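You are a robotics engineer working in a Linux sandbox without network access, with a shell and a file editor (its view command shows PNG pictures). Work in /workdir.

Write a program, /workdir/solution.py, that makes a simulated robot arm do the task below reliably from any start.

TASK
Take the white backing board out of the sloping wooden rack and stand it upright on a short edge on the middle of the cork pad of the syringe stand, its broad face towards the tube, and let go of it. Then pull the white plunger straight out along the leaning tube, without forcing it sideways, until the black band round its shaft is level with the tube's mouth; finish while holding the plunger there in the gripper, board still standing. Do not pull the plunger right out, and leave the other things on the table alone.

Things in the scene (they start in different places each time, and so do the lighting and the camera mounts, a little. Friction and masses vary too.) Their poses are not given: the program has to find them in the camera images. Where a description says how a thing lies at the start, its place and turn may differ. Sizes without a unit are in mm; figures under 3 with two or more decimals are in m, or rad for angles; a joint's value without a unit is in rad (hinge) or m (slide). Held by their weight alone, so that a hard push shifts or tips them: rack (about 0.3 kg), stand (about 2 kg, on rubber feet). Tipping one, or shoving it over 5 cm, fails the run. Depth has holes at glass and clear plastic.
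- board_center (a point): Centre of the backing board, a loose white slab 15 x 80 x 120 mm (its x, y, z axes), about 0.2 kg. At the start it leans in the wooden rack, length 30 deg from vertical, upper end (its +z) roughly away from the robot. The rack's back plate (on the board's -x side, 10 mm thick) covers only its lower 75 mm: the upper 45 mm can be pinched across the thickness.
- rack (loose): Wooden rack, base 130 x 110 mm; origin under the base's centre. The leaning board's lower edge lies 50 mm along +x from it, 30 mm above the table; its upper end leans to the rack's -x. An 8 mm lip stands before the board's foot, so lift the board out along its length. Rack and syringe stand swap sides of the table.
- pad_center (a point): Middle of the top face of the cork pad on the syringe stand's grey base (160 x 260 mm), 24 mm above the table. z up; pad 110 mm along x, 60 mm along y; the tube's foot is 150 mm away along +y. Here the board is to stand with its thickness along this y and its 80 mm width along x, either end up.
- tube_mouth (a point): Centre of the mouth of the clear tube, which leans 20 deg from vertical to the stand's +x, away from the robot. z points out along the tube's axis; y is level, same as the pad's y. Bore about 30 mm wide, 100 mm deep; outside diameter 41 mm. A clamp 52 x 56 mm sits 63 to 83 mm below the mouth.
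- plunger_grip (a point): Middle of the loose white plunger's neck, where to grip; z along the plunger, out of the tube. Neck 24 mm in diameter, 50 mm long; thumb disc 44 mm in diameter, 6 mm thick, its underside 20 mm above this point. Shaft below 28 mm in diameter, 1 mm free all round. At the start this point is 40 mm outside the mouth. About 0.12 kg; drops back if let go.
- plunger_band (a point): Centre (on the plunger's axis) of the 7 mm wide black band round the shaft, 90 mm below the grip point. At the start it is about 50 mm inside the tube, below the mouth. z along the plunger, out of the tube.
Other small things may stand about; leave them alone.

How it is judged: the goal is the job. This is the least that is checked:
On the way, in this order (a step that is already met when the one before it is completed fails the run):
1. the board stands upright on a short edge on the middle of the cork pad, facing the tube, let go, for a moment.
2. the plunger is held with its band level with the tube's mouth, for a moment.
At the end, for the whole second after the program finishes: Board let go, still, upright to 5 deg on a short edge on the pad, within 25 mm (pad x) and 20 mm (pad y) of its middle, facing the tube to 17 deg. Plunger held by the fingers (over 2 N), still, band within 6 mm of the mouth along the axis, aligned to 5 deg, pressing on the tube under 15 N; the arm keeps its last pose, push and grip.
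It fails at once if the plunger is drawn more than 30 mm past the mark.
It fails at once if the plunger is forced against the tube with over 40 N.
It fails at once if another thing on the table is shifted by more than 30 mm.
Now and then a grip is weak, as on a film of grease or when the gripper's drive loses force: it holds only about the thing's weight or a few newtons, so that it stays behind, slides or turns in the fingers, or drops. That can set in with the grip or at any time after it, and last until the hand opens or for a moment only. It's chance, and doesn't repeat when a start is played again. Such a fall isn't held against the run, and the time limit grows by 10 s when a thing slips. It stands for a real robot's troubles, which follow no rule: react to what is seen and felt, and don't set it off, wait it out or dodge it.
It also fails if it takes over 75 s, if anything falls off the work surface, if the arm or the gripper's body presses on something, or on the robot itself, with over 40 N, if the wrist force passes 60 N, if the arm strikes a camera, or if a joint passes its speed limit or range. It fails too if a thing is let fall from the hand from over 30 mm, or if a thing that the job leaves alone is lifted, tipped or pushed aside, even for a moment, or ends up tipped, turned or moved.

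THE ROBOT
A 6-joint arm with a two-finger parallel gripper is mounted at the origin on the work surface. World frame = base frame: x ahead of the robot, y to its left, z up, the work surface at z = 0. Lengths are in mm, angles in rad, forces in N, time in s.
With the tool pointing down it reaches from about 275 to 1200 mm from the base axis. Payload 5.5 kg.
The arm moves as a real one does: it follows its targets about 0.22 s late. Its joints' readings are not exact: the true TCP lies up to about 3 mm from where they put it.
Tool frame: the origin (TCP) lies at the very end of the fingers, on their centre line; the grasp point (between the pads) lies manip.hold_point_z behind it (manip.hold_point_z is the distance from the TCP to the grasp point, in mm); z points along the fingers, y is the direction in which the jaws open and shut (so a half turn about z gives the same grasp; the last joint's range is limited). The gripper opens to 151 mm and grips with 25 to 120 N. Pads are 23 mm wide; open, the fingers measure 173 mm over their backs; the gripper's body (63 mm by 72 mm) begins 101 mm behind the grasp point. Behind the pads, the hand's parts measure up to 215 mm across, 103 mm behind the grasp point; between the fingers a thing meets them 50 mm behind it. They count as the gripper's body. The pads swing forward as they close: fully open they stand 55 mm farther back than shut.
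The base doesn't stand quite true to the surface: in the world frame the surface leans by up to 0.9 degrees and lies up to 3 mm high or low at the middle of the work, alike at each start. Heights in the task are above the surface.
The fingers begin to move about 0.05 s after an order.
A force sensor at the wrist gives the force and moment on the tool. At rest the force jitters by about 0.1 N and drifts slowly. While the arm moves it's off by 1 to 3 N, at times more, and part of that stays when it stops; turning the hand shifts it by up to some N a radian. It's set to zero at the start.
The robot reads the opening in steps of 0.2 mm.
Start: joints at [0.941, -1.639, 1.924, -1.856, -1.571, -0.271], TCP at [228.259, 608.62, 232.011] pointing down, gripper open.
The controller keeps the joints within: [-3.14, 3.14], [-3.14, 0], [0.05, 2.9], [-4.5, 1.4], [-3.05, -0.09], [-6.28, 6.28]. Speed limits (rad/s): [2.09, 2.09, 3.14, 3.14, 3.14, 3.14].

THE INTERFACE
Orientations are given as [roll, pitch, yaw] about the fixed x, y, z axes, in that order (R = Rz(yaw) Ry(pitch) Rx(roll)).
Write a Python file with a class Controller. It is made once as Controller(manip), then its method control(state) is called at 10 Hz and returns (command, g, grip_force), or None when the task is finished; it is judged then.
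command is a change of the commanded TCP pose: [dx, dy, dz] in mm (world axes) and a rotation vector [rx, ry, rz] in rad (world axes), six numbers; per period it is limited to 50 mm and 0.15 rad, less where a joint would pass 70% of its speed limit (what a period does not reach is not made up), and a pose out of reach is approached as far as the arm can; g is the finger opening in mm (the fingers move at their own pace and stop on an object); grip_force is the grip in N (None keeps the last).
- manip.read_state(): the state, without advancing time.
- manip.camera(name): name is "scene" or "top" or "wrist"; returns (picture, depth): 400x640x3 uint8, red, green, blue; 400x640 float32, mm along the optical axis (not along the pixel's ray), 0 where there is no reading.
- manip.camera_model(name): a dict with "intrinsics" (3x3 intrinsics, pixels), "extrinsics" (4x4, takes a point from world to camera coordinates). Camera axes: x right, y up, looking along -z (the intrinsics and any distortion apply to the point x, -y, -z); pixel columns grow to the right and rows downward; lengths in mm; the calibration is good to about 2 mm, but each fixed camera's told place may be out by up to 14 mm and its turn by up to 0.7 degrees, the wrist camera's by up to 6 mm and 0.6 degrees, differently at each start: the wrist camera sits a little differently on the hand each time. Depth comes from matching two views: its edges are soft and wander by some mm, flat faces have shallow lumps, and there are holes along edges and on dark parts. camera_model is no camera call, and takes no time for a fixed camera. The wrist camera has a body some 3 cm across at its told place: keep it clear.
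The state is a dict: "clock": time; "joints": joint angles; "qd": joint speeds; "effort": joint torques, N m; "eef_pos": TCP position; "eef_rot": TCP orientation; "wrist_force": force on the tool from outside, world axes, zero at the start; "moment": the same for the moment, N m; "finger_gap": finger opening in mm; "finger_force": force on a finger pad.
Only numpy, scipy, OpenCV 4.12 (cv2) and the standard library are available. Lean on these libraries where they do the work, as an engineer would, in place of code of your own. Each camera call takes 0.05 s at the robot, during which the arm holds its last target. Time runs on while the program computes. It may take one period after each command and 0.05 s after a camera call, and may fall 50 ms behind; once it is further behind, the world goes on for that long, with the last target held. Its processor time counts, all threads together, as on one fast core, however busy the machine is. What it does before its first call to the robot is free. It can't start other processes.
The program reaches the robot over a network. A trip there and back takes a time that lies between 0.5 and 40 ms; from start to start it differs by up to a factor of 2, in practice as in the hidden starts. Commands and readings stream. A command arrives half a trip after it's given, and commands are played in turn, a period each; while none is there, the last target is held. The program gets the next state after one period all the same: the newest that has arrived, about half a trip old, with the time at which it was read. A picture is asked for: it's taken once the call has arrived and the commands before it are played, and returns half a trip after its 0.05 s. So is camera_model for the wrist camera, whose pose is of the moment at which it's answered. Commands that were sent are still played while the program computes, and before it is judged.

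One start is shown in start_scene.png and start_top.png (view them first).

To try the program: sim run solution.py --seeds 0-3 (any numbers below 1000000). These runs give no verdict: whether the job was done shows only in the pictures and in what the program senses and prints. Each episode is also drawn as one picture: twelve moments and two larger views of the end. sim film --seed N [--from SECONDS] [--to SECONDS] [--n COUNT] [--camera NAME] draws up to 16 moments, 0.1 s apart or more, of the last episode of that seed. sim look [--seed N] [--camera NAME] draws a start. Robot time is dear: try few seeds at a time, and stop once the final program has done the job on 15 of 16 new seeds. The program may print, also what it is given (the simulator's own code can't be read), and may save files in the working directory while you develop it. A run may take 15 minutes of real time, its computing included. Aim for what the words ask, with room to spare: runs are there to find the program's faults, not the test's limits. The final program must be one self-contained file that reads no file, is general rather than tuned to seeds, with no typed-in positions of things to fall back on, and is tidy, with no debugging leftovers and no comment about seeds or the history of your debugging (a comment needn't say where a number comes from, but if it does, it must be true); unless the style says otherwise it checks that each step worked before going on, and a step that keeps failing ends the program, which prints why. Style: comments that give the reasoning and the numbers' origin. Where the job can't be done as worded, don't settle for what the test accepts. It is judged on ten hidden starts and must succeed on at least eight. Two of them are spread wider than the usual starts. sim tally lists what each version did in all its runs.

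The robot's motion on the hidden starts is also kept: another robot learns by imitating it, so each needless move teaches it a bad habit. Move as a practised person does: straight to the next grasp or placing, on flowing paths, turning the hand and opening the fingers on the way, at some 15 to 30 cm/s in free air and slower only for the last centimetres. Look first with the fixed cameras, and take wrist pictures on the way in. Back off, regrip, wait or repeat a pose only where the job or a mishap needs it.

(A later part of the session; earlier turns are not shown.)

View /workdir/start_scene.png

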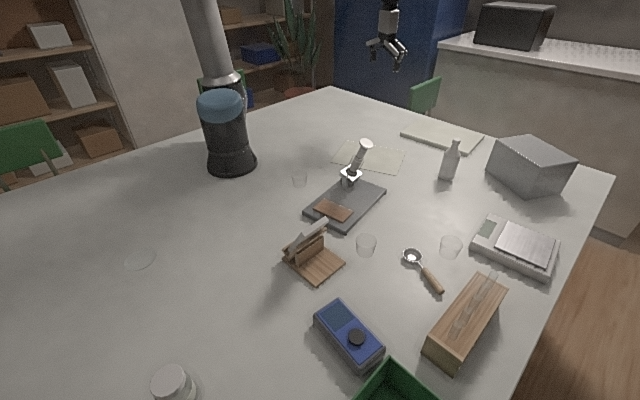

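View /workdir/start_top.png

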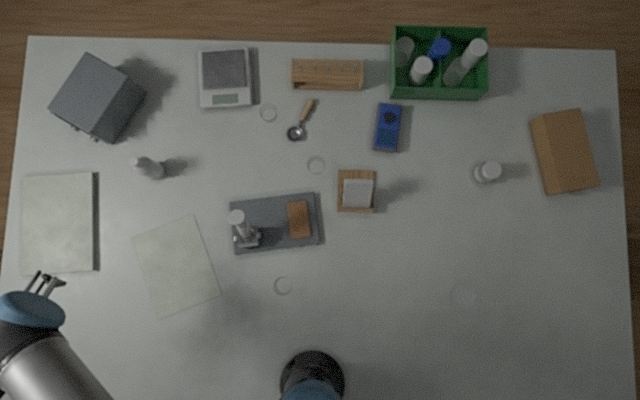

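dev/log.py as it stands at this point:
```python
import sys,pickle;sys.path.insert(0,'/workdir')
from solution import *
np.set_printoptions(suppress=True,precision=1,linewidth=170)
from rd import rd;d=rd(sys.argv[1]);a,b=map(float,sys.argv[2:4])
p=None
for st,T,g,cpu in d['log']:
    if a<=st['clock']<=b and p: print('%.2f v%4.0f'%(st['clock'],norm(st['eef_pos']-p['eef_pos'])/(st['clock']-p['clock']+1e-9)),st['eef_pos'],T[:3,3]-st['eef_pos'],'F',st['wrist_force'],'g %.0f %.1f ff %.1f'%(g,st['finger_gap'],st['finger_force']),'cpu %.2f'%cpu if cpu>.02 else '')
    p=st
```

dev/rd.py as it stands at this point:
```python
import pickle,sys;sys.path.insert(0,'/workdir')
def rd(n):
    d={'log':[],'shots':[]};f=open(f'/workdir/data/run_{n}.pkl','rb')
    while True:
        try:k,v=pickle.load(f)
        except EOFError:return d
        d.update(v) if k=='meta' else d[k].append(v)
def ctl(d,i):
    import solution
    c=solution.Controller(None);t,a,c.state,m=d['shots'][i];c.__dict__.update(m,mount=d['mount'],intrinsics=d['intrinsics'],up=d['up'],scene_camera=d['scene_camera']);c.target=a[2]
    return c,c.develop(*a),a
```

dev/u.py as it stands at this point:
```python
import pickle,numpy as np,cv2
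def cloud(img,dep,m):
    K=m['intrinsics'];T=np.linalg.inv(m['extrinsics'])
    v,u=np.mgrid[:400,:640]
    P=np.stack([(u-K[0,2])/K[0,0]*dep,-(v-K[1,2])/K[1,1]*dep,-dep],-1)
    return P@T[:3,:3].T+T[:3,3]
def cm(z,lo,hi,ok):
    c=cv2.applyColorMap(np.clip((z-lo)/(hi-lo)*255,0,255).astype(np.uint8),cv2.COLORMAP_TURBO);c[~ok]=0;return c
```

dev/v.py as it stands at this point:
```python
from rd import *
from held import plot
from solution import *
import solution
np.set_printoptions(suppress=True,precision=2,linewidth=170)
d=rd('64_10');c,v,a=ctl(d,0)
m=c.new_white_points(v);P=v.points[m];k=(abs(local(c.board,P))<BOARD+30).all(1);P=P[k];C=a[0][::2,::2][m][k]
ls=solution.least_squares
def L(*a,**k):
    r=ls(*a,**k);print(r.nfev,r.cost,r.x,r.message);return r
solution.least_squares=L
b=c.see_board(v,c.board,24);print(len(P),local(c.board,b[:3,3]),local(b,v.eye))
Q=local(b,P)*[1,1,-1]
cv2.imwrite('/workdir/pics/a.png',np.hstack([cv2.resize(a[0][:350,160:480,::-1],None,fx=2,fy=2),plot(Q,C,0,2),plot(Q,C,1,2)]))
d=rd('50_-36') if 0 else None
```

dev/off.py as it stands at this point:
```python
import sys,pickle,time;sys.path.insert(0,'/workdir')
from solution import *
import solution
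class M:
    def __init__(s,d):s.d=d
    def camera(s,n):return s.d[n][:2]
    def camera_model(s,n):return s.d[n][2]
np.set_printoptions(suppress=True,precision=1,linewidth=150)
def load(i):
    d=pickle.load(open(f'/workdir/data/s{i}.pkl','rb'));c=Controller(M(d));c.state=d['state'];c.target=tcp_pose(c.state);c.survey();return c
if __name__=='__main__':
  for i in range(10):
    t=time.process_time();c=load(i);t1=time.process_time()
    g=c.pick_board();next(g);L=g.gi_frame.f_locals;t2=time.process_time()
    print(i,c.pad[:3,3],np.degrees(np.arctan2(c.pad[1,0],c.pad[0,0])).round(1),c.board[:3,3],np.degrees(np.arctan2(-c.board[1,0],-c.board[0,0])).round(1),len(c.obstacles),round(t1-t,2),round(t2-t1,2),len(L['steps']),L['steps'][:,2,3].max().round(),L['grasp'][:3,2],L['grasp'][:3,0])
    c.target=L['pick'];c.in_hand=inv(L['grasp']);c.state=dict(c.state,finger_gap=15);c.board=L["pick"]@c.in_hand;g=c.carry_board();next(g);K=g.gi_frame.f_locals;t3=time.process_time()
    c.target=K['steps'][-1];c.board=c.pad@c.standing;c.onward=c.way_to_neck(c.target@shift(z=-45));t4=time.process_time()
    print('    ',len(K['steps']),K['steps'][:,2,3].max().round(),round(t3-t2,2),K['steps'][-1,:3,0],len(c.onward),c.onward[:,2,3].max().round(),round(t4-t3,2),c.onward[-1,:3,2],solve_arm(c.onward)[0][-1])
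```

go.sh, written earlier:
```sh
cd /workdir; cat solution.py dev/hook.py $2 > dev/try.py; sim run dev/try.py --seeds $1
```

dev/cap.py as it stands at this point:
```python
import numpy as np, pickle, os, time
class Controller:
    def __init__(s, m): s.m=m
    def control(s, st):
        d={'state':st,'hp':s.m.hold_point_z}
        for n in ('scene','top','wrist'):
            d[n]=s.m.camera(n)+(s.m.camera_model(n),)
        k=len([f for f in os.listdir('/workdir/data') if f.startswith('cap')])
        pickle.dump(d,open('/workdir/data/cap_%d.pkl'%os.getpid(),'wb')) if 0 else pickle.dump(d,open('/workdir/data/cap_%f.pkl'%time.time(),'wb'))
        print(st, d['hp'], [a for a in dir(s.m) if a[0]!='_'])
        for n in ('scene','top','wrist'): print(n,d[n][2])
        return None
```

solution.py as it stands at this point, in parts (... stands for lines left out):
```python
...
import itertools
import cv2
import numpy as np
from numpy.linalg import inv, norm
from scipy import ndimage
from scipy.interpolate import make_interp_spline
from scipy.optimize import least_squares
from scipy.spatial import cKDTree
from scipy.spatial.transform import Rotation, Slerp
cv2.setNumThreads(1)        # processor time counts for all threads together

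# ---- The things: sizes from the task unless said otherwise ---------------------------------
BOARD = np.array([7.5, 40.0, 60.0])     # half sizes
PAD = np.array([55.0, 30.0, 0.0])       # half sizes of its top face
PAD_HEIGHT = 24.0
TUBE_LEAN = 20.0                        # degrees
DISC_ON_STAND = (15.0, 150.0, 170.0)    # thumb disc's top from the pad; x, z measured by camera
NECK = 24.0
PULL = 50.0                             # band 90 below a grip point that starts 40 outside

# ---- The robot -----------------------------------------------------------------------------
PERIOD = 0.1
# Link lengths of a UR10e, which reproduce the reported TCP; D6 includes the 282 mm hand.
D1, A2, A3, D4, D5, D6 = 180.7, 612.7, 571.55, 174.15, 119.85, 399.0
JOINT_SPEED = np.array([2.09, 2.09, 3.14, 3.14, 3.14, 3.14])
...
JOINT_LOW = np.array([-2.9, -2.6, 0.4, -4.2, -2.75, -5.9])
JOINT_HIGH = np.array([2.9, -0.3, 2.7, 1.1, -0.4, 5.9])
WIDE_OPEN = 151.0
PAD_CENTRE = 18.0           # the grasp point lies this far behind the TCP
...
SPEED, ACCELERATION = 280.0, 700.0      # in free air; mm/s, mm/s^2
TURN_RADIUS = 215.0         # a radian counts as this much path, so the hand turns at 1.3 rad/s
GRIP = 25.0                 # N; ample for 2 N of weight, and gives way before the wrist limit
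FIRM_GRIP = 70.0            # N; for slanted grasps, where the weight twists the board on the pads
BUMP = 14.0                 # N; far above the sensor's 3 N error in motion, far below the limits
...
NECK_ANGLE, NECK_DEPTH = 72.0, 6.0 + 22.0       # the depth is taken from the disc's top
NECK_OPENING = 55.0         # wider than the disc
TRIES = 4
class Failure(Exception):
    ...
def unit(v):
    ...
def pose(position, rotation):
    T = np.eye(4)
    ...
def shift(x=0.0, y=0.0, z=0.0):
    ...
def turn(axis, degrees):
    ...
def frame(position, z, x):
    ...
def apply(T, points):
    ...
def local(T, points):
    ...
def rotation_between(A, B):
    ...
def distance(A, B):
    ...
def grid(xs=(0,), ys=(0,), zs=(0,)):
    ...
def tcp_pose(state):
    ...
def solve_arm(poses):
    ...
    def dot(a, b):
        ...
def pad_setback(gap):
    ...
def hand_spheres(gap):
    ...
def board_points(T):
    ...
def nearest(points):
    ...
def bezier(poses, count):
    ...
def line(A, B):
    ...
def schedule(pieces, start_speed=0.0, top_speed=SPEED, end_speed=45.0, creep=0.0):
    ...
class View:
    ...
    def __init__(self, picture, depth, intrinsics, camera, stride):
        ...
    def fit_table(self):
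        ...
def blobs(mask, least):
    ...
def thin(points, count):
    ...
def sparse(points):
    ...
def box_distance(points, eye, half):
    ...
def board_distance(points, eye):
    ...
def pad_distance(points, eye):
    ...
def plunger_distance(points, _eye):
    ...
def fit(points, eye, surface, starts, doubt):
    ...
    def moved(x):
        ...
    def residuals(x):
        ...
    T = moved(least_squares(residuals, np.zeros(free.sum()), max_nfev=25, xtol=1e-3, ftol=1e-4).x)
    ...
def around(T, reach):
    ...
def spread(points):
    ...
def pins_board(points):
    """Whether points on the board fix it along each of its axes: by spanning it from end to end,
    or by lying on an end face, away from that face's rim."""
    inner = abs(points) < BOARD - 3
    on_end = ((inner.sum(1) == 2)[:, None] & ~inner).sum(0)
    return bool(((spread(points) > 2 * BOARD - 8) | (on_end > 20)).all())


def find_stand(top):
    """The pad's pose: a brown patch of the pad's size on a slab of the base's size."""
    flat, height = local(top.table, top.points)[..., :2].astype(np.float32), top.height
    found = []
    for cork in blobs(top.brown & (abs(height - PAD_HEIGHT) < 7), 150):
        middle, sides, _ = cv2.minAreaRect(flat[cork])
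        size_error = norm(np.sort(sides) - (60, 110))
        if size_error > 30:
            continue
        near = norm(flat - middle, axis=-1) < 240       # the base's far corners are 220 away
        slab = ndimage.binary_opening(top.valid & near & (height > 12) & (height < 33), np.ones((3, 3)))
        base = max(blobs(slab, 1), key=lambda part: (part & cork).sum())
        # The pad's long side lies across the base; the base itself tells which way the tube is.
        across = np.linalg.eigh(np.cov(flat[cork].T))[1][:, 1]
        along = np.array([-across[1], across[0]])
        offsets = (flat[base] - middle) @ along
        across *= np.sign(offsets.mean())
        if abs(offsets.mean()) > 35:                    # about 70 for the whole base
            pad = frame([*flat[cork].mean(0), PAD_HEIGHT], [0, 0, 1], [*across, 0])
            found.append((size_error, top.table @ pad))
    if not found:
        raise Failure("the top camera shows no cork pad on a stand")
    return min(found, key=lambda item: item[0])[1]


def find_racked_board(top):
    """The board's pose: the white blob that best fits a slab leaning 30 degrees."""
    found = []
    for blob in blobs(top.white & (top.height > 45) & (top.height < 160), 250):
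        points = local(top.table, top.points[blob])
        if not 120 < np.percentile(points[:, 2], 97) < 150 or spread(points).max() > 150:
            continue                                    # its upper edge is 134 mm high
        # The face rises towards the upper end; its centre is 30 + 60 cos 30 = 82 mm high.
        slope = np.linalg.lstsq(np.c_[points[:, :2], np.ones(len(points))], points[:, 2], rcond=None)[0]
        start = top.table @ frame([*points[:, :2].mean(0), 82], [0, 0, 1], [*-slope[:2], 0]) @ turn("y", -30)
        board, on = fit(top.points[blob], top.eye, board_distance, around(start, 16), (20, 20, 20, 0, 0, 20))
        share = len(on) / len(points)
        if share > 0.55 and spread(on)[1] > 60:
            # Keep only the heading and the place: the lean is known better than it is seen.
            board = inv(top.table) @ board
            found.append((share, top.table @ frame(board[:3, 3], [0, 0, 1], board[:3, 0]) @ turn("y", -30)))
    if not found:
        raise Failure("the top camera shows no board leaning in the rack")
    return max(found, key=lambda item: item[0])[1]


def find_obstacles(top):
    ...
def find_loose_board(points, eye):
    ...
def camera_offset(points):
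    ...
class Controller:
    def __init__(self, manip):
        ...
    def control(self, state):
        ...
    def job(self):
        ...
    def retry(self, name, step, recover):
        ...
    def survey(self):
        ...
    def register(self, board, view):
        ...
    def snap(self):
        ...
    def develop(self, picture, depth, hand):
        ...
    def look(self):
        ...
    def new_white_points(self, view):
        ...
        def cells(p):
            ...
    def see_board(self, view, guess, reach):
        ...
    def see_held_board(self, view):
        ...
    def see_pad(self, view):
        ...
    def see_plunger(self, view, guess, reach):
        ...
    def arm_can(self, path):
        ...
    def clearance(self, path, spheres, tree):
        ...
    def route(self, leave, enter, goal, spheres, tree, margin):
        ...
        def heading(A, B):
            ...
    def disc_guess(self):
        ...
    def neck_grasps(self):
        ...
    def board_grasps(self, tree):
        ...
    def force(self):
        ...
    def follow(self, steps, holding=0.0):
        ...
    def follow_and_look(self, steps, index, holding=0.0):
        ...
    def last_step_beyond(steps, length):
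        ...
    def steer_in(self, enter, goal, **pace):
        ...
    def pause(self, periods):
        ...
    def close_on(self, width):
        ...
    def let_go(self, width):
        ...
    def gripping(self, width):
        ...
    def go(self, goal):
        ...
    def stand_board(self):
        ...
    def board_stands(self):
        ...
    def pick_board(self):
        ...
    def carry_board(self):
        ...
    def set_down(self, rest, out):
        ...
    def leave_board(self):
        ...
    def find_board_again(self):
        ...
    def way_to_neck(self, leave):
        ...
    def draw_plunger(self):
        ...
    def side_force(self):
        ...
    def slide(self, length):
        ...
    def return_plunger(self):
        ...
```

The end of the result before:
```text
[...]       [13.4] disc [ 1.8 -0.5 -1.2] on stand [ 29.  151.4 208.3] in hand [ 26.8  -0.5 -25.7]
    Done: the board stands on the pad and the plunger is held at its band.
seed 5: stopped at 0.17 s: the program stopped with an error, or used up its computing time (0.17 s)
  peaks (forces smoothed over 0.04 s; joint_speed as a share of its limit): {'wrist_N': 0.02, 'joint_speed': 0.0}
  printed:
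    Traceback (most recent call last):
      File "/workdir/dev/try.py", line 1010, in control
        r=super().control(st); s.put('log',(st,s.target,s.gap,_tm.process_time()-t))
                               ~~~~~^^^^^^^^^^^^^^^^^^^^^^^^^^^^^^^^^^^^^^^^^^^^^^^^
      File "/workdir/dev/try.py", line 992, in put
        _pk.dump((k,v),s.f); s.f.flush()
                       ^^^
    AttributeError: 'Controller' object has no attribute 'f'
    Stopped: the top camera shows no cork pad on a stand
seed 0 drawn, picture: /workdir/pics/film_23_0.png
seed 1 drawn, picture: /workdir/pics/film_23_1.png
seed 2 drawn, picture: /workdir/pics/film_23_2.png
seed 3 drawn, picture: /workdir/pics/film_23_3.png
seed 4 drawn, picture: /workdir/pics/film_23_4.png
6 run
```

```bash
cd /workdir; wc -l solution.py; sim run dev/cap.py --seeds 5-5 | head -1; mv data/cap_*.pkl data/s10.pkl; python3 dev/log.py 50_-36 11.5 15; cat > dev/v.py <<'E'
from rd import *
from solution import *
import u
d=pickle.load(open('data/s10.pkl','rb'));im=d['top'][0];hsv=cv2.cvtColor(cv2.blur(im,(3,3)),cv2.COLOR_RGB2HSV)
m=d['top'][2];top=View(*d['top'][:2],m['intrinsics'],inv(m['extrinsics']),1)
s=np.s_[100:280,180:480]
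A=cv2.resize(np.hstack([im[s][...,::-1],u.cm(hsv[...,1][s].astype(float),0,120,top.valid[s]),u.cm(top.height[s],0,40,top.valid[s])]),(2000,400))
o=[]
for n in ('64_10','50_-36','57_23','63_10','64_13'):
    o.append(cv2.resize(rd(n)['end']['wrist'][0][180:380,270:395,::-1],(400,640),interpolation=cv2.INTER_CUBIC))
cv2.imwrite('pics/a.png',np.vstack([A,np.clip(np.hstack(o)*1.5,0,255).astype('u1')]))
E
python3 dev/v.py
```

View /workdir/pics/a.png

```text
981 solution.py
seed 5: ran (1.53 s)
11.58 v  43 [ 536.9 -215.   161.4] [ 2.   2.2 -1.9] F [-0.1  0.3 -0.7] g 0 51.3 ff 0.0 
11.68 v  20 [ 538.  -213.8  160.3] [ 0.9  0.9 -0.8] F [-0.4 -0.3 -0.7] g 0 35.3 ff 0.0 
11.78 v   8 [ 538.6 -213.4  159.9] [ 0.3  0.5 -0.4] F [-1.  -2.7  1.9] g 0 22.5 ff 25.9 
11.88 v   3 [ 538.8 -213.4  159.8] [1.1 0.4 2.5] F [-2.6 -3.   3.4] g 0 22.5 ff 26.1 
12.05 v   1 [ 538.9 -213.2  159.7] [2.9 0.2 7.7] F [-0.3 -1.5 -0.6] g 0 23.4 ff 10.2 
12.15 v   8 [ 539.2 -212.9  160.4] [ 4.6 -0.1 12.2] F [-0.4 -0.7 -1.8] g 0 23.4 ff 7.9 
12.25 v  26 [ 540.1 -212.9  162.8] [ 5.7 -0.2 15. ] F [-1.1 -1.  -2.1] g 0 22.3 ff 29.4 
12.35 v  41 [ 541.6 -213.   166.7] [ 6.2 -0.2 16.3] F [-0.3 -0.9 -2.2] g 0 22.3 ff 29.4 
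12.45 v  49 [ 543.3 -213.1  171.3] [ 6.4 -0.2 16.9] F [-0.4 -0.4 -1.6] g 0 22.3 ff 29.4 
12.55 v  53 [ 545.2 -213.2  176.2] [ 6.5 -0.2 17.2] F [-0.1 -0.2 -1.3] g 0 22.3 ff 29.3 
12.65 v  54 [ 547.1 -213.2  181.3] [ 6.5 -0.2 17.1] F [-0.3 -0.1 -1.3] g 0 22.3 ff 29.3 
12.75 v  55 [ 549.1 -213.3  186.5] [ 6.1 -0.2 16. ] F [-0.8 -0.6 -1.3] g 0 22.3 ff 29.3 
12.85 v  55 [ 551.  -213.4  191.6] [ 5.  -0.2 13.3] F [-0.1  0.  -1.6] g 0 22.3 ff 29.3 
12.95 v  51 [ 552.8 -213.5  196.4] [ 3.8 -0.1  9.9] F [-0.  0. -1.] g 0 22.3 ff 29.3 
13.05 v  42 [ 554.3 -213.5  200.3] [ 2.3 -0.1  6. ] F [-0.5  0.  -1.3] g 0 22.3 ff 29.3 
13.15 v  30 [ 555.4 -213.5  203.1] [ 1.2 -0.   3.1] F [-0.4  0.1 -1.2] g 0 22.3 ff 29.3 
13.25 v  18 [ 556.  -213.6  204.8] [ 0.6 -0.   1.5] F [-0.   0.2 -1.4] g 0 22.3 ff 29.3 
13.35 v   8 [ 556.3 -213.5  205.6] [ 0.3 -0.   0.7] F [-0.1 -0.1 -1.6] g 0 22.3 ff 29.3 
13.52 v   3 [ 556.5 -213.5  206. ] [ 0.6 -0.1  1.6] F [-0.3  0.1 -1.6] g 0 22.3 ff 29.3 
13.62 v   1 [ 556.5 -213.5  206.1] [ 1.1 -0.1  2.8] F [-0.3 -0.1 -1.8] g 0 22.3 ff 29.3 
13.72 v   5 [ 556.7 -213.5  206.6] [ 0.9 -0.1  2.4] F [-0.5 -0.1 -1.9] g 0 22.3 ff 29.3 
13.82 v   9 [ 557.  -213.5  207.5] [ 0.6 -0.1  1.5] F [ 0.  -0.3 -2. ] g 0 22.3 ff 29.3 
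13.92 v   8 [ 557.3 -213.6  208.2] [ 0.3 -0.   0.8] F [-0.4  0.  -1.7] g 0 22.3 ff 29.3 
14.02 v   4 [ 557.5 -213.6  208.6] [ 0.1 -0.   0.4] F [-0.3 -0.2 -1.9] g 0 22.3 ff 29.3 
14.18 v   1 [ 557.5 -213.6  208.8] [ 0.1 -0.   0.1] F [-0.1 -0.1 -1.6] g 0 22.3 ff 29.3
```

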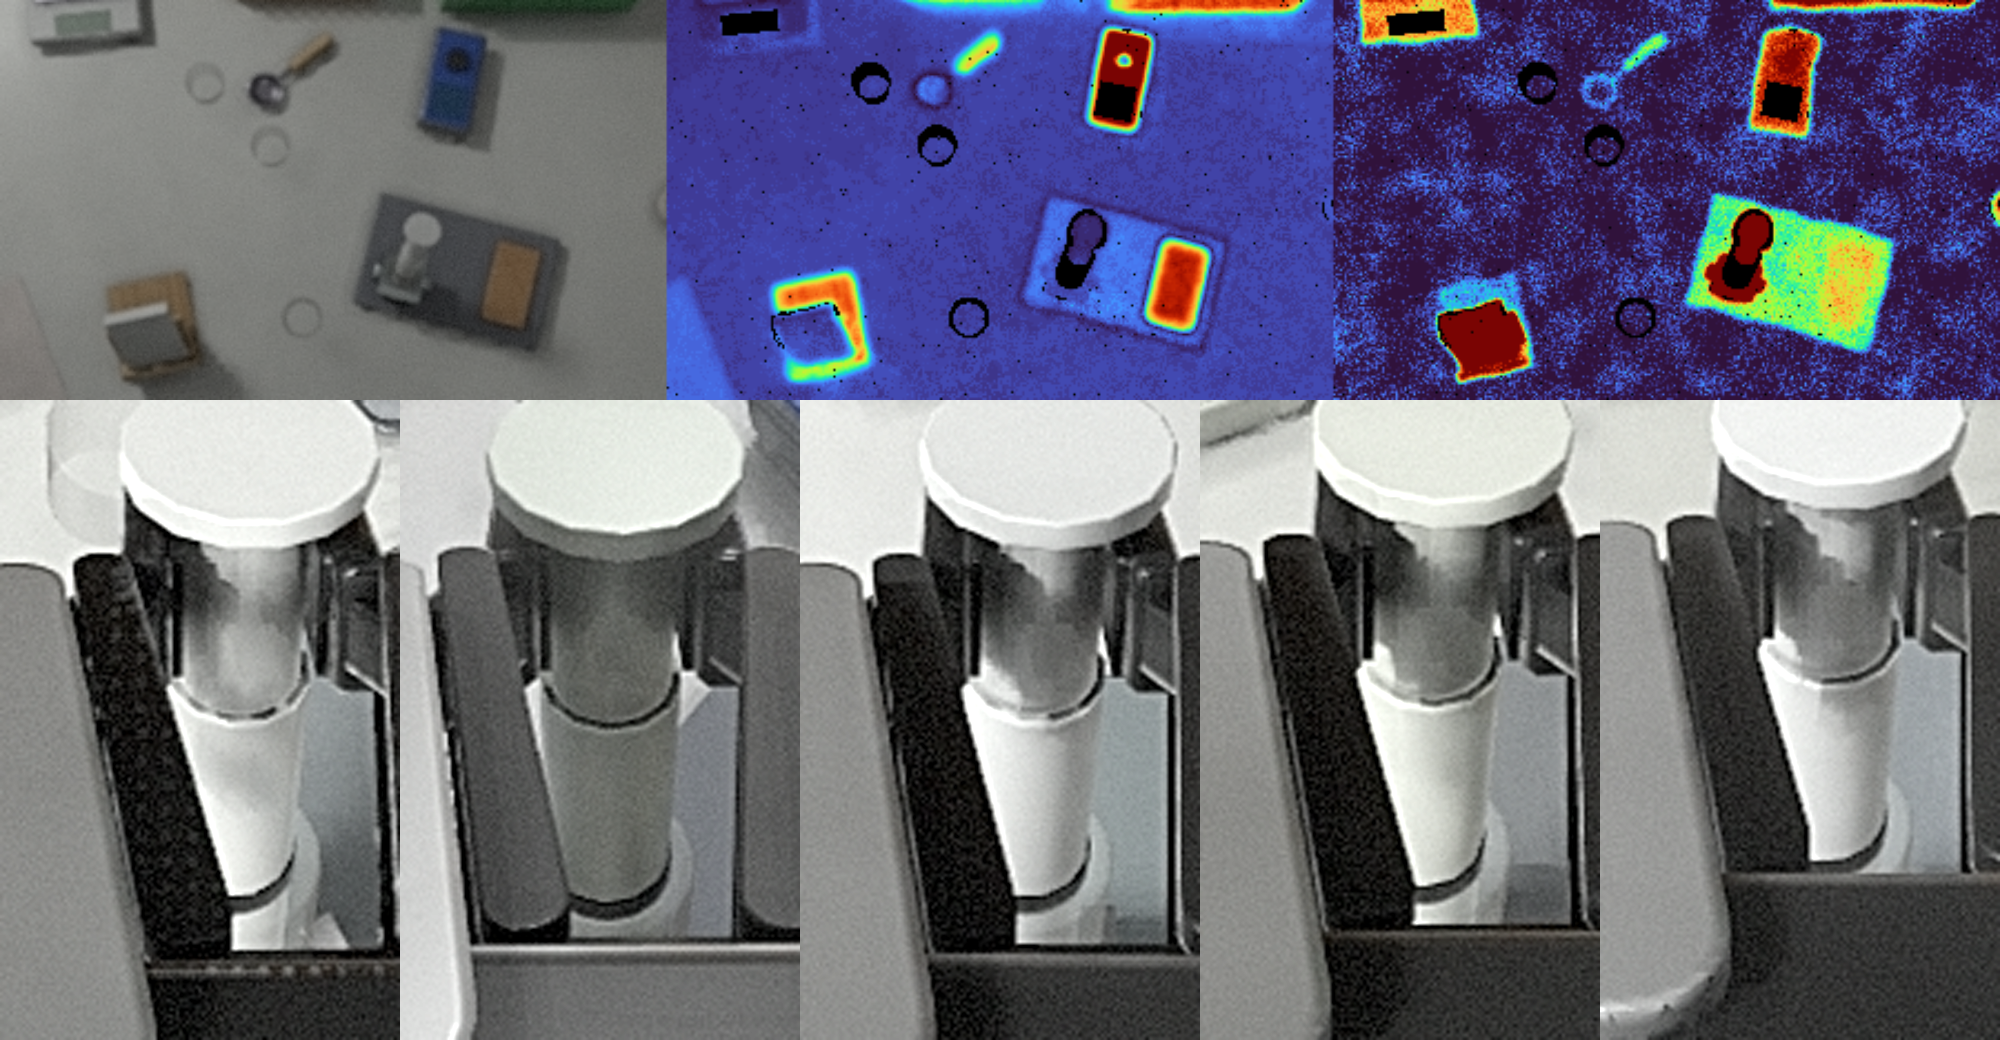

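```bash
cd /workdir; cat > dev/v.py <<'E'
from rd import *
from solution import *
for i in range(11):
    d=pickle.load(open(f'data/s{i}.pkl','rb'));m=d['top'][2];top=View(*d['top'][:2],m['intrinsics'],inv(m['extrinsics']),1)
    flat=local(top.table, top.points)[..., :2].astype(np.float32)
    for cork in blobs(top.brown & (abs(top.height - PAD_HEIGHT) < 7), 150): print(i,np.round(np.hstack(cv2.minAreaRect(flat[cork]))),end='')
    try: print(find_stand(top)[:3,3])
    except Failure as e: print(e)
E
python3 dev/v.py
```

```text
0 [189. 178. 111.  63.   8.]0 [ 236. -602.  241.   13.   10.][641.74178392  99.28558532  27.72596234]
1 [117. 302.  64. 110.  74.][574.82151925 230.01553593  32.08721318]
2 [  67. -293.   64.  114.   87.]2 [ 214. -603.  186.   21.   17.][ 503.93758954 -356.06909348   18.50237007]
3 [211. 228. 113.  61.  14.]3 [ 232. -584.  219.   12.   11.][642.40517816 127.40471867   7.42353598]
4 [187. 196.  64. 112.  83.]4 [ 248. -601.  237.   11.   13.][625.52293135 104.91918146  27.53732901]
5 [  19. -227.   65.  115.   74.]5 [ 226. -605.  193.   13.   11.][ 462.96397351 -302.1938221    25.11254061]
6 [ 119. -146.  110.   63.   10.][ 567.70394125 -243.16385234   24.78545332]
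7 [167. 109.  65. 111.  86.][614.15936165  38.01875252  31.49454542]
8 [116. -98. 107.  59.  13.][ 561.98570761 -184.06247634   30.3385148 ]
9 [  27. -282.   68.  115.   82.][ 485.9748695  -355.66562148   33.66641528]
10 [  19. -227.   65.  115.   74.]10 [ 226. -605.  193.   13.   11.][ 462.96397351 -302.1938221    25.11254061]
```

```bash
cd /workdir; sed -i "s/for n in ('scene','top','wrist'):\$/for n in ('top','wrist','scene'):/" dev/cap.py; sed -i "s/d\[n\]=s.m.camera(n)+(s.m.camera_model(n),)/d[n]=s.m.camera(n)+(s.m.camera_model(n),)/" dev/cap.py; sim run dev/cap.py --seeds 5-5 | head -1; mv data/cap_*.pkl data/s10.pkl; python3 dev/v.py | tail -1; cat > dev/v2.py <<'E'
from rd import *
from solution import *
import u
d=pickle.load(open('data/s10.pkl','rb'));im=d['top'][0];hsv=cv2.cvtColor(cv2.blur(im,(3,3)),cv2.COLOR_RGB2HSV)
m=d['top'][2];top=View(*d['top'][:2],m['intrinsics'],inv(m['extrinsics']),1)
cv2.imwrite('pics/a.png',np.hstack([im[...,::-1],u.cm(hsv[...,1].astype(float),0,120,top.valid),u.cm(top.height,-20,40,top.valid)]))
E
python3 dev/v2.py
```

View /workdir/pics/a.png

```text
seed 5: ran (1.53 s)
10 [  18. -242.   64.  116.   74.]the top camera shows no cork pad on a stand
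```

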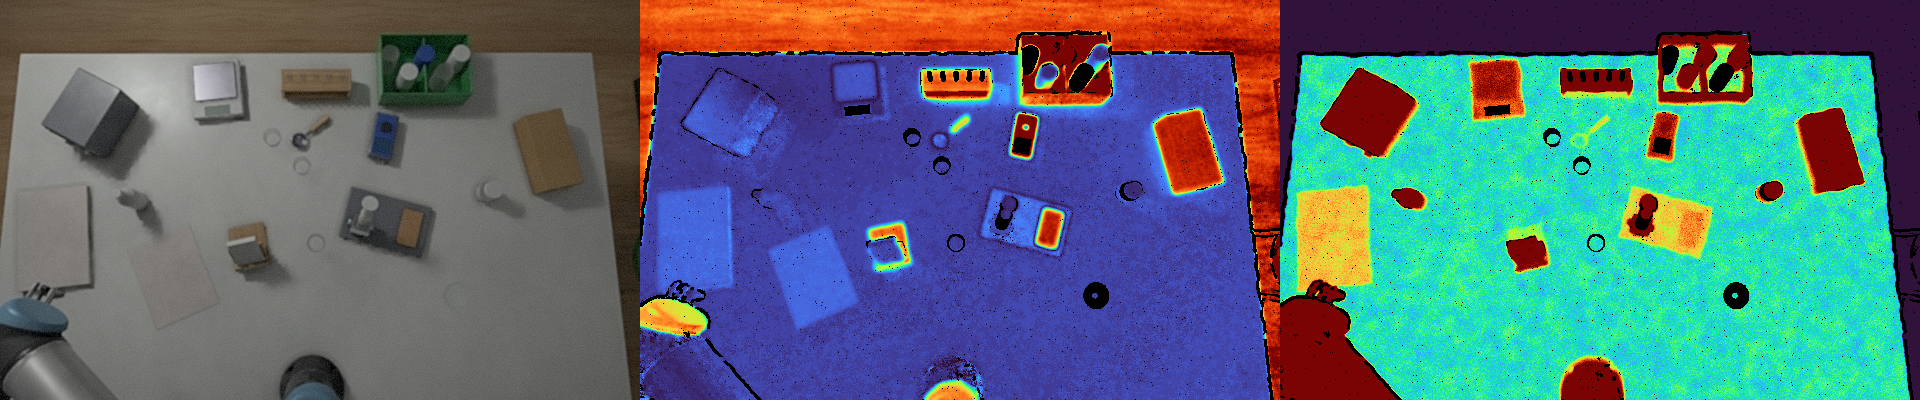

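```bash
cd /workdir; python3 - <<'E'
s=open('solution.py').read()
a=s.index('def find_stand');b=s.index('def find_racked_board')
s=s[:a]+'''def find_stand(top):
    """The pad's pose, by shape alone, since glare can wash out the cork: something as high as
    the thumb disc, with the base's 160 x 260 mm slab lying beside it in some direction."""
    points = local(top.table, top.points)
    slab = points[top.valid & (abs(cv2.medianBlur(top.height.astype(np.float32), 5) - 21) < 7)]
    base = np.array([80.0, 130.0])
    to_base, to_disc = shift(y=75), shift(*DISC_ON_STAND[:2])       # from the pad; 75 is measured
    found = []
    for disc in blobs(top.valid & (abs(top.height - PAD_HEIGHT - DISC_ON_STAND[2]) < 20), 40):
        middle = np.median(points[disc], axis=0) * (1, 1, 0)
        near = slab[norm(slab - middle, axis=1) < 260]
        for heading in range(0, 360, 3) if len(near) > 1000 and spread(points[disc]).max() < 90 else ():
            centre = shift(*middle) @ turn("z", heading) @ inv(to_disc) @ to_base
            inside = near[(abs(local(centre, near)[:, :2]) < base + 6).all(1)]
            found.append((len(inside), centre, inside))
    if found:
        _, centre, inside = max(found, key=lambda item: item[0])
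        near = local(centre, slab)[:, :2].astype(np.float32)
        middle, _, angle = cv2.minAreaRect(near[(abs(near) < base + 12).all(1)])
        centre = centre @ shift(*middle) @ turn("z", (angle + 45) % 90 - 45)
        if (spread(local(centre, inside))[:2] > 1.7 * base).all():
            return top.table @ centre @ inv(to_base) @ shift(z=PAD_HEIGHT)
    raise Failure("the top camera shows no syringe stand")


'''+s[b:]
s=s.replace("DISC_ON_STAND = (15.0, 150.0, 170.0)","DISC_ON_STAND = (14.0, 150.0, 165.0)")
open('solution.py','w').write(s)
E
sed -i 's/range(10)/range(11)/' dev/off.py; OMP_NUM_THREADS=1 python3 dev/off.py | grep -v '^ '
cat > dev/v.py <<'E'
from rd import *
from solution import *
np.set_printoptions(suppress=True,precision=1,linewidth=170)
for i in range(11):
    d=pickle.load(open(f'data/s{i}.pkl','rb'));m=d['top'][2];top=View(*d['top'][:2],m['intrinsics'],inv(m['extrinsics']),1)
    P=local(find_stand(top),top.points[top.brown]);P=P[(abs(P)<(90,60,10)).all(1)];e=np.linalg.eigh(np.cov(P[:,:2].T))[1][:,1];print(P.mean(0),np.degrees(np.arctan(e[1]/e[0])).round(1))
E
python3 dev/v.py
```

```text
0 [640.6 105.3  27.7] 6.7 [ 448.2 -259.6   89.5] -45.8 18772 0.09 0.03 45 235.0 [-0.  0. -1.] [-0. -1.  0.]
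1 [578.2 234.4  32. ] -15.0 [ 599.3 -259.7   92.6] 1.0 19129 0.09 0.03 46 237.0 [-0.  0. -1.] [-0. -1.  0.]
2 [ 504.6 -355.9   18.5] -2.4 [608.2 132.4  72.8] -10.0 18850 0.07 0.03 35 232.0 [-0.  0. -1.] [-0. -1.  0.]
3 [645.2 130.8   7.4] 14.1 [ 593.4 -119.3   66.7] 29.5 18818 0.09 0.03 40 232.0 [-0.  0. -1.] [-0. -1.  0.]
4 [631.2 112.5  27.3] -6.6 [ 475.5 -236.6   91.1] -19.5 18749 0.09 0.03 44 236.0 [-0.  0. -1.] [-0. -1.  0.]
5 [ 464.3 -303.9   25.1] -16.5 [398.4 188.8  75.7] 7.1 18471 0.1 0.03 28 232.0 [-0.  0. -1.] [-0. -1.  0.]
6 [ 568.9 -242.    24.8] 11.8 [544.2 182.   74.1] -17.0 18750 0.09 0.03 32 232.0 [-0.  0. -1.] [-0. -1.  0.]
7 [614.6  40.3  31.5] -4.9 [ 528.2 -162.1   88.4] 4.6 18764 0.09 0.03 41 235.0 [-0.  0. -1.] [-0. -1.  0.]
8 [ 563.7 -182.2   30.3] 13.4 [517.1 188.   78.5] -3.1 18636 0.09 0.03 31 232.0 [-0.  0. -1.] [-0. -1.  0.]
9 [ 485.5 -354.7   33.7] -10.4 [640.5 257.5  80.3] -41.6 18610 0.09 0.03 33 232.0 [-0.  0. -1.] [-0. -1.  0.]
10 [ 464.2 -303.    25.1] -16.6 [399.1 188.   75.8] 8.6 18694 0.09 0.02 28 232.0 [-0.  0. -1.] [-0. -1.  0.]
[ 0.8 -6.3 -0.7] 0.4
[-2.4 -5.  -0.3] -1.0
[-0.8 -0.1  0.2] -0.4
[-3.5 -2.5  0.1] -0.2
[-4.3 -8.1 -0.2] 0.5
[-2.2  1.5  0. ] 1.0
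[-1.2 -1.2  0.1] -1.2
[-0.2 -2.5 -0.4] 0.3
[-2.2 -1.3  0.2] -0.3
[ 0.4 -0.7 -0.3] -0.1
[-2.1  0.9 -0. ] 0.7
```

```bash
cd /workdir; sh dev/go.sh 5-12 | grep -v drawn
```

```text
seed 5: ran (6.31 s, 0.1 s of it while the program computed)
  peaks (forces smoothed over 0.04 s; joint_speed as a share of its limit): {'wrist_N': 60.2, 'joint_speed': 0.29}
  printed:
      [0.0] 46_-30 pad [ 464.2 -303.    25.1] board [399.1 188.   75.8] mount [  88.1  -13.7 -226.3] up [10.9 12.5]
      [2.4] board [ 3.   0.7  6.7  1.3 -0.7  1.9] dist 145.5
    4.0 s, standing the board: the hand bumped into something
    4.6 s, standing the board: the hand bumped into something
    5.2 s, standing the board: the hand bumped into something
    5.8 s, standing the board: the hand bumped into something
    Stopped: standing the board failed 4 times
seed 6: ran (14.47 s, 0.1 s of it while the program computed)
  peaks (forces smoothed over 0.04 s; joint_speed as a share of its limit): {'wrist_N': 12.04, 'joint_speed': 0.53}
  printed:
      [0.0] 56_-18 pad [ 562.3 -183.1   30.4] board [518.3 187.2  79. ] mount [  91.7  -14.2 -219.4] up [12.4 17.8]
      [2.6] board [-3.8 -2.6  5.8 -1.  -0.8 -1.2] dist 145.2
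      [4.6] held [-0.  -1.9 -0.8 -0.3  0.  -0. ]
      [6.5] pad [-2.9  3.5 -2.7 -0.   0.   0.3] h 23.9
      [6.5] held [ 0.   0.1 -0.1  0.1  0.   0. ]
      [9.3] board [-2.1  0.6 -0.7 -0.2 -2.1 -0.2] dist 87.7
      [10.3] disc [-2.  -5.4  1.3] on stand [ 12.5 144.6 166.9] in hand [ 39.7 -21.6  63.6]
      [11.4] disc [ 1.2  1.1 -0.7] on stand [ 13.4 145.7 165.9] in hand [ 26.3   0.  -25.4]
      [12.8] disc [ 1.7  1.1 -1.8] on stand [ 30.5 145.7 211.7] in hand [ 26.2   0.5 -25.3]
    Done: the board stands on the pad and the plunger is held at its band.
seed 7: ran (10.27 s, 0.1 s of it while the program computed)
  peaks (forces smoothed over 0.04 s; joint_speed as a share of its limit): {'wrist_N': 54.78, 'joint_speed': 0.29}
  printed:
      [0.0] 57_-24 pad [ 570.7 -242.9   24.9] board [546.5 181.2  75.9] mount [  92.5  -10.9 -222.6] up [ 7.1 16.2]
      [2.8] board [ 0.3 -0.5  4.7  0.  -0.5 -0.8] dist 133.9
    4.6 s, standing the board: it slipped out of the fingers
      [5.6] board [-0.4  0.4  0.8 -0.1 -1.   0.6] dist 120.2
      [5.9] board [-0.4 -0.1 -0.4 -0.1  0.1 -0.2] dist 127.2
    7.6 s, standing the board: the hand bumped into something
    8.2 s, standing the board: the hand bumped into something
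    8.8 s, standing the board: the hand bumped into something
    Stopped: standing the board failed 4 times
seed 8: ran (17.1 s, 0.08 s of it while the program computed)
  peaks (forces smoothed over 0.04 s; joint_speed as a share of its limit): {'wrist_N': 20.49, 'joint_speed': 0.49}
  printed:
      [0.0] 62_4 pad [615.5  44.3  31.4] board [ 528.4 -162.9   88.7] mount [  93.9  -10.5 -222.8] up [ 8.7 15. ]
      [3.6] board [-5.9 -9.3 -1.6 -0.2 -0.3 -0.5] dist 158.5
    5.5 s, standing the board: the hand bumped into something
      [6.2] held [-0.  -0.1 -0.4 -0.1  0.  -0. ]
      [7.0] held [ 0. -0. -0. -0. -0.  0.]
      [8.7] pad [-3.5 -8.   2.4 -0.  -0.  -0.2] h 24.2
      [8.7] held [ 0.   0.  -0.   0.1  0.   0. ]
      [11.2] board [-0.5 -0.1  1.2  0.4 -0.6 -0.2] dist 74.9
      [12.2] disc [-1.1  1.5 -0.3] on stand [ 12.9 151.5 165.1] in hand [ 26.8 -19.3  49.2]
      [13.3] disc [ 1.6 -0.9 -0.1] on stand [ 14.4 150.6 164.4] in hand [ 26.8   0.6 -25.4]
      [14.8] disc [ 1.1 -0.9 -3.2] on stand [ 29.8 150.6 208.8] in hand [ 24.8   0.6 -25.6]
      [15.5] disc [ 1.  -0.8 -2.9] on stand [ 30.9 150.7 211.9] in hand [ 24.8   0.6 -25.7]
    Done: the board stands on the pad and the plunger is held at its band.
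seed 9: ran (15.37 s, 0.11 s of it while the program computed)
  peaks (forces smoothed over 0.04 s; joint_speed as a share of its limit): {'wrist_N': 10.83, 'joint_speed': 0.53}
  printed:
      [0.0] 49_-36 pad [ 485.2 -355.4   33.5] board [640.6 257.6  80.1] mount [  92.4  -15.1 -222.3] up [ 8.2 10.7]
      [2.8] board [ 5.3 12.6 -4.6  0.  -0.6  0.6] dist 139.0
      [4.9] held [-0.   0.5 -0.1  0.3 -0.   0. ]
      [7.6] pad [ 6.2 -1.2  0.5  0.   0.  -0. ] h 24.4
      [7.6] held [ 0.  -0.3  0.  -0.2  0.  -0. ]
      [10.2] board [-1.2 -0.2 -0.1 -0.3 -0.8 -0.1] dist 87.5
      [11.2] disc [-3.4 -0.5  3. ] on stand [ 11.8 149.5 169. ] in hand [ 41.2 -25.4  64.6]
      [12.3] disc [ 0.5 -0.  -1.5] on stand [ 11.8 149.5 167.4] in hand [ 25.1   0.3 -26.4]
      [13.7] disc [ 0.5 -0.  -2.6] on stand [ 28.4 149.4 213.4] in hand [ 25.    0.4 -26.7]
    Done: the board stands on the pad and the plunger is held at its band.
seed 10: ran (19.31 s, 0.07 s of it while the program computed)
  peaks (forces smoothed over 0.04 s; joint_speed as a share of its limit): {'wrist_N': 14.54, 'joint_speed': 0.52}
  printed:
      [0.0] 55_9 pad [553.2  86.2  22.5] board [ 647.8 -158.8   78.2] mount [  95.9   -8.7 -226.6] up [15.1  7.2]
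      [3.8] board [-0.2  1.6  6.1 -1.4 -0.7 -3.3] dist 159.5
    5.9 s, standing the board: it slipped out of the fingers
      [6.9] board [ 0.7 -2.1  0.9 -0.1 -0.7 -0.2] dist 118.9
      [7.4] board [ 0.1  0.5 -0.2 -0.1 -0.3 -0.4] dist 129.4
      [9.4] held [-0.   0.4 -1.   0.1  0.  -0. ]
      [10.9] pad [-1.5 -1.8 -0.4 -0.   0.  -0.3] h 24.3
      [10.9] held [-0.  -0.  -0.  -0.1 -0.  -0. ]
      [13.9] board [ 1.1 -0.4  0.  -0.5 -0.3 -0.1] dist 99.1
      [15.1] disc [-5.  -4.7 -1.1] on stand [  9.  145.3 165.7] in hand [ 32.3 -13.6  68.2]
      [16.2] disc [-0.2  1.  -1. ] on stand [  8.4 146.3 164.8] in hand [ 25.8  -0.3 -26. ]
      [17.7] disc [-0.3  1.4 -1.9] on stand [ 25.2 146.8 211. ] in hand [ 25.9  -0.3 -25.8]
    Done: the board stands on the pad and the plunger is held at its band.
seed 11: ran (8.84 s, 0.1 s of it while the program computed)
  peaks (forces smoothed over 0.04 s; joint_speed as a share of its limit): {'wrist_N': 58.71, 'joint_speed': 0.37}
  printed:
      [0.0] 48_9 pad [478.8  86.2  24.7] board [ 437.9 -254.7   84.9] mount [  96.7  -14.4 -225. ] up [11.1 15.6]
      [4.0] board [ -9.4 -12.    9.2   0.1  -0.    1.2] dist 130.7
    5.6 s, standing the board: the hand bumped into something
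    6.2 s, standing the board: the hand bumped into something
    6.8 s, standing the board: the hand bumped into something
    7.4 s, standing the board: the hand bumped into something
    Stopped: standing the board failed 4 times
seed 12: ran (15.06 s, 0.11 s of it while the program computed)
  peaks (forces smoothed over 0.04 s; joint_speed as a share of its limit): {'wrist_N': 14.72, 'joint_speed': 0.51}
  printed:
      [0.0] 51_-28 pad [ 508.1 -278.4   25. ] board [511.4 293.   78.1] mount [  90.1  -12.  -220. ] up [10.9  9.2]
      [2.5] board [ 3.7  8.7  0.7 -0.7 -0.9 -2. ] dist 144.4
      [4.3] held [ 0.  -0.2 -0.4  0.2 -0.   0. ]
      [6.9] pad [ 1.5  2.1  0.5  0.  -0.  -0. ] h 24.3
      [6.9] held [-0.  -1.1 -6.2 -0.7  0.  -0. ]
      [9.8] board [-0.3  0.3 -0.2 -0.1 -1.4 -0.1] dist 102.9
      [10.8] disc [ 0.8 -3.5  1.6] on stand [ 15.3 146.5 166.2] in hand [ 37.4 -12.3  69.5]
      [11.9] disc [ 0.4  1.5 -0.6] on stand [ 15.5 147.9 165.5] in hand [ 26.4  -0.1 -25.5]
      [13.4] disc [ 0.2  1.8 -1.5] on stand [ 32.1 148.2 211.7] in hand [ 26.4  -0.2 -25.6]
    Done: the board stands on the pad and the plunger is held at its band.
8 run
```

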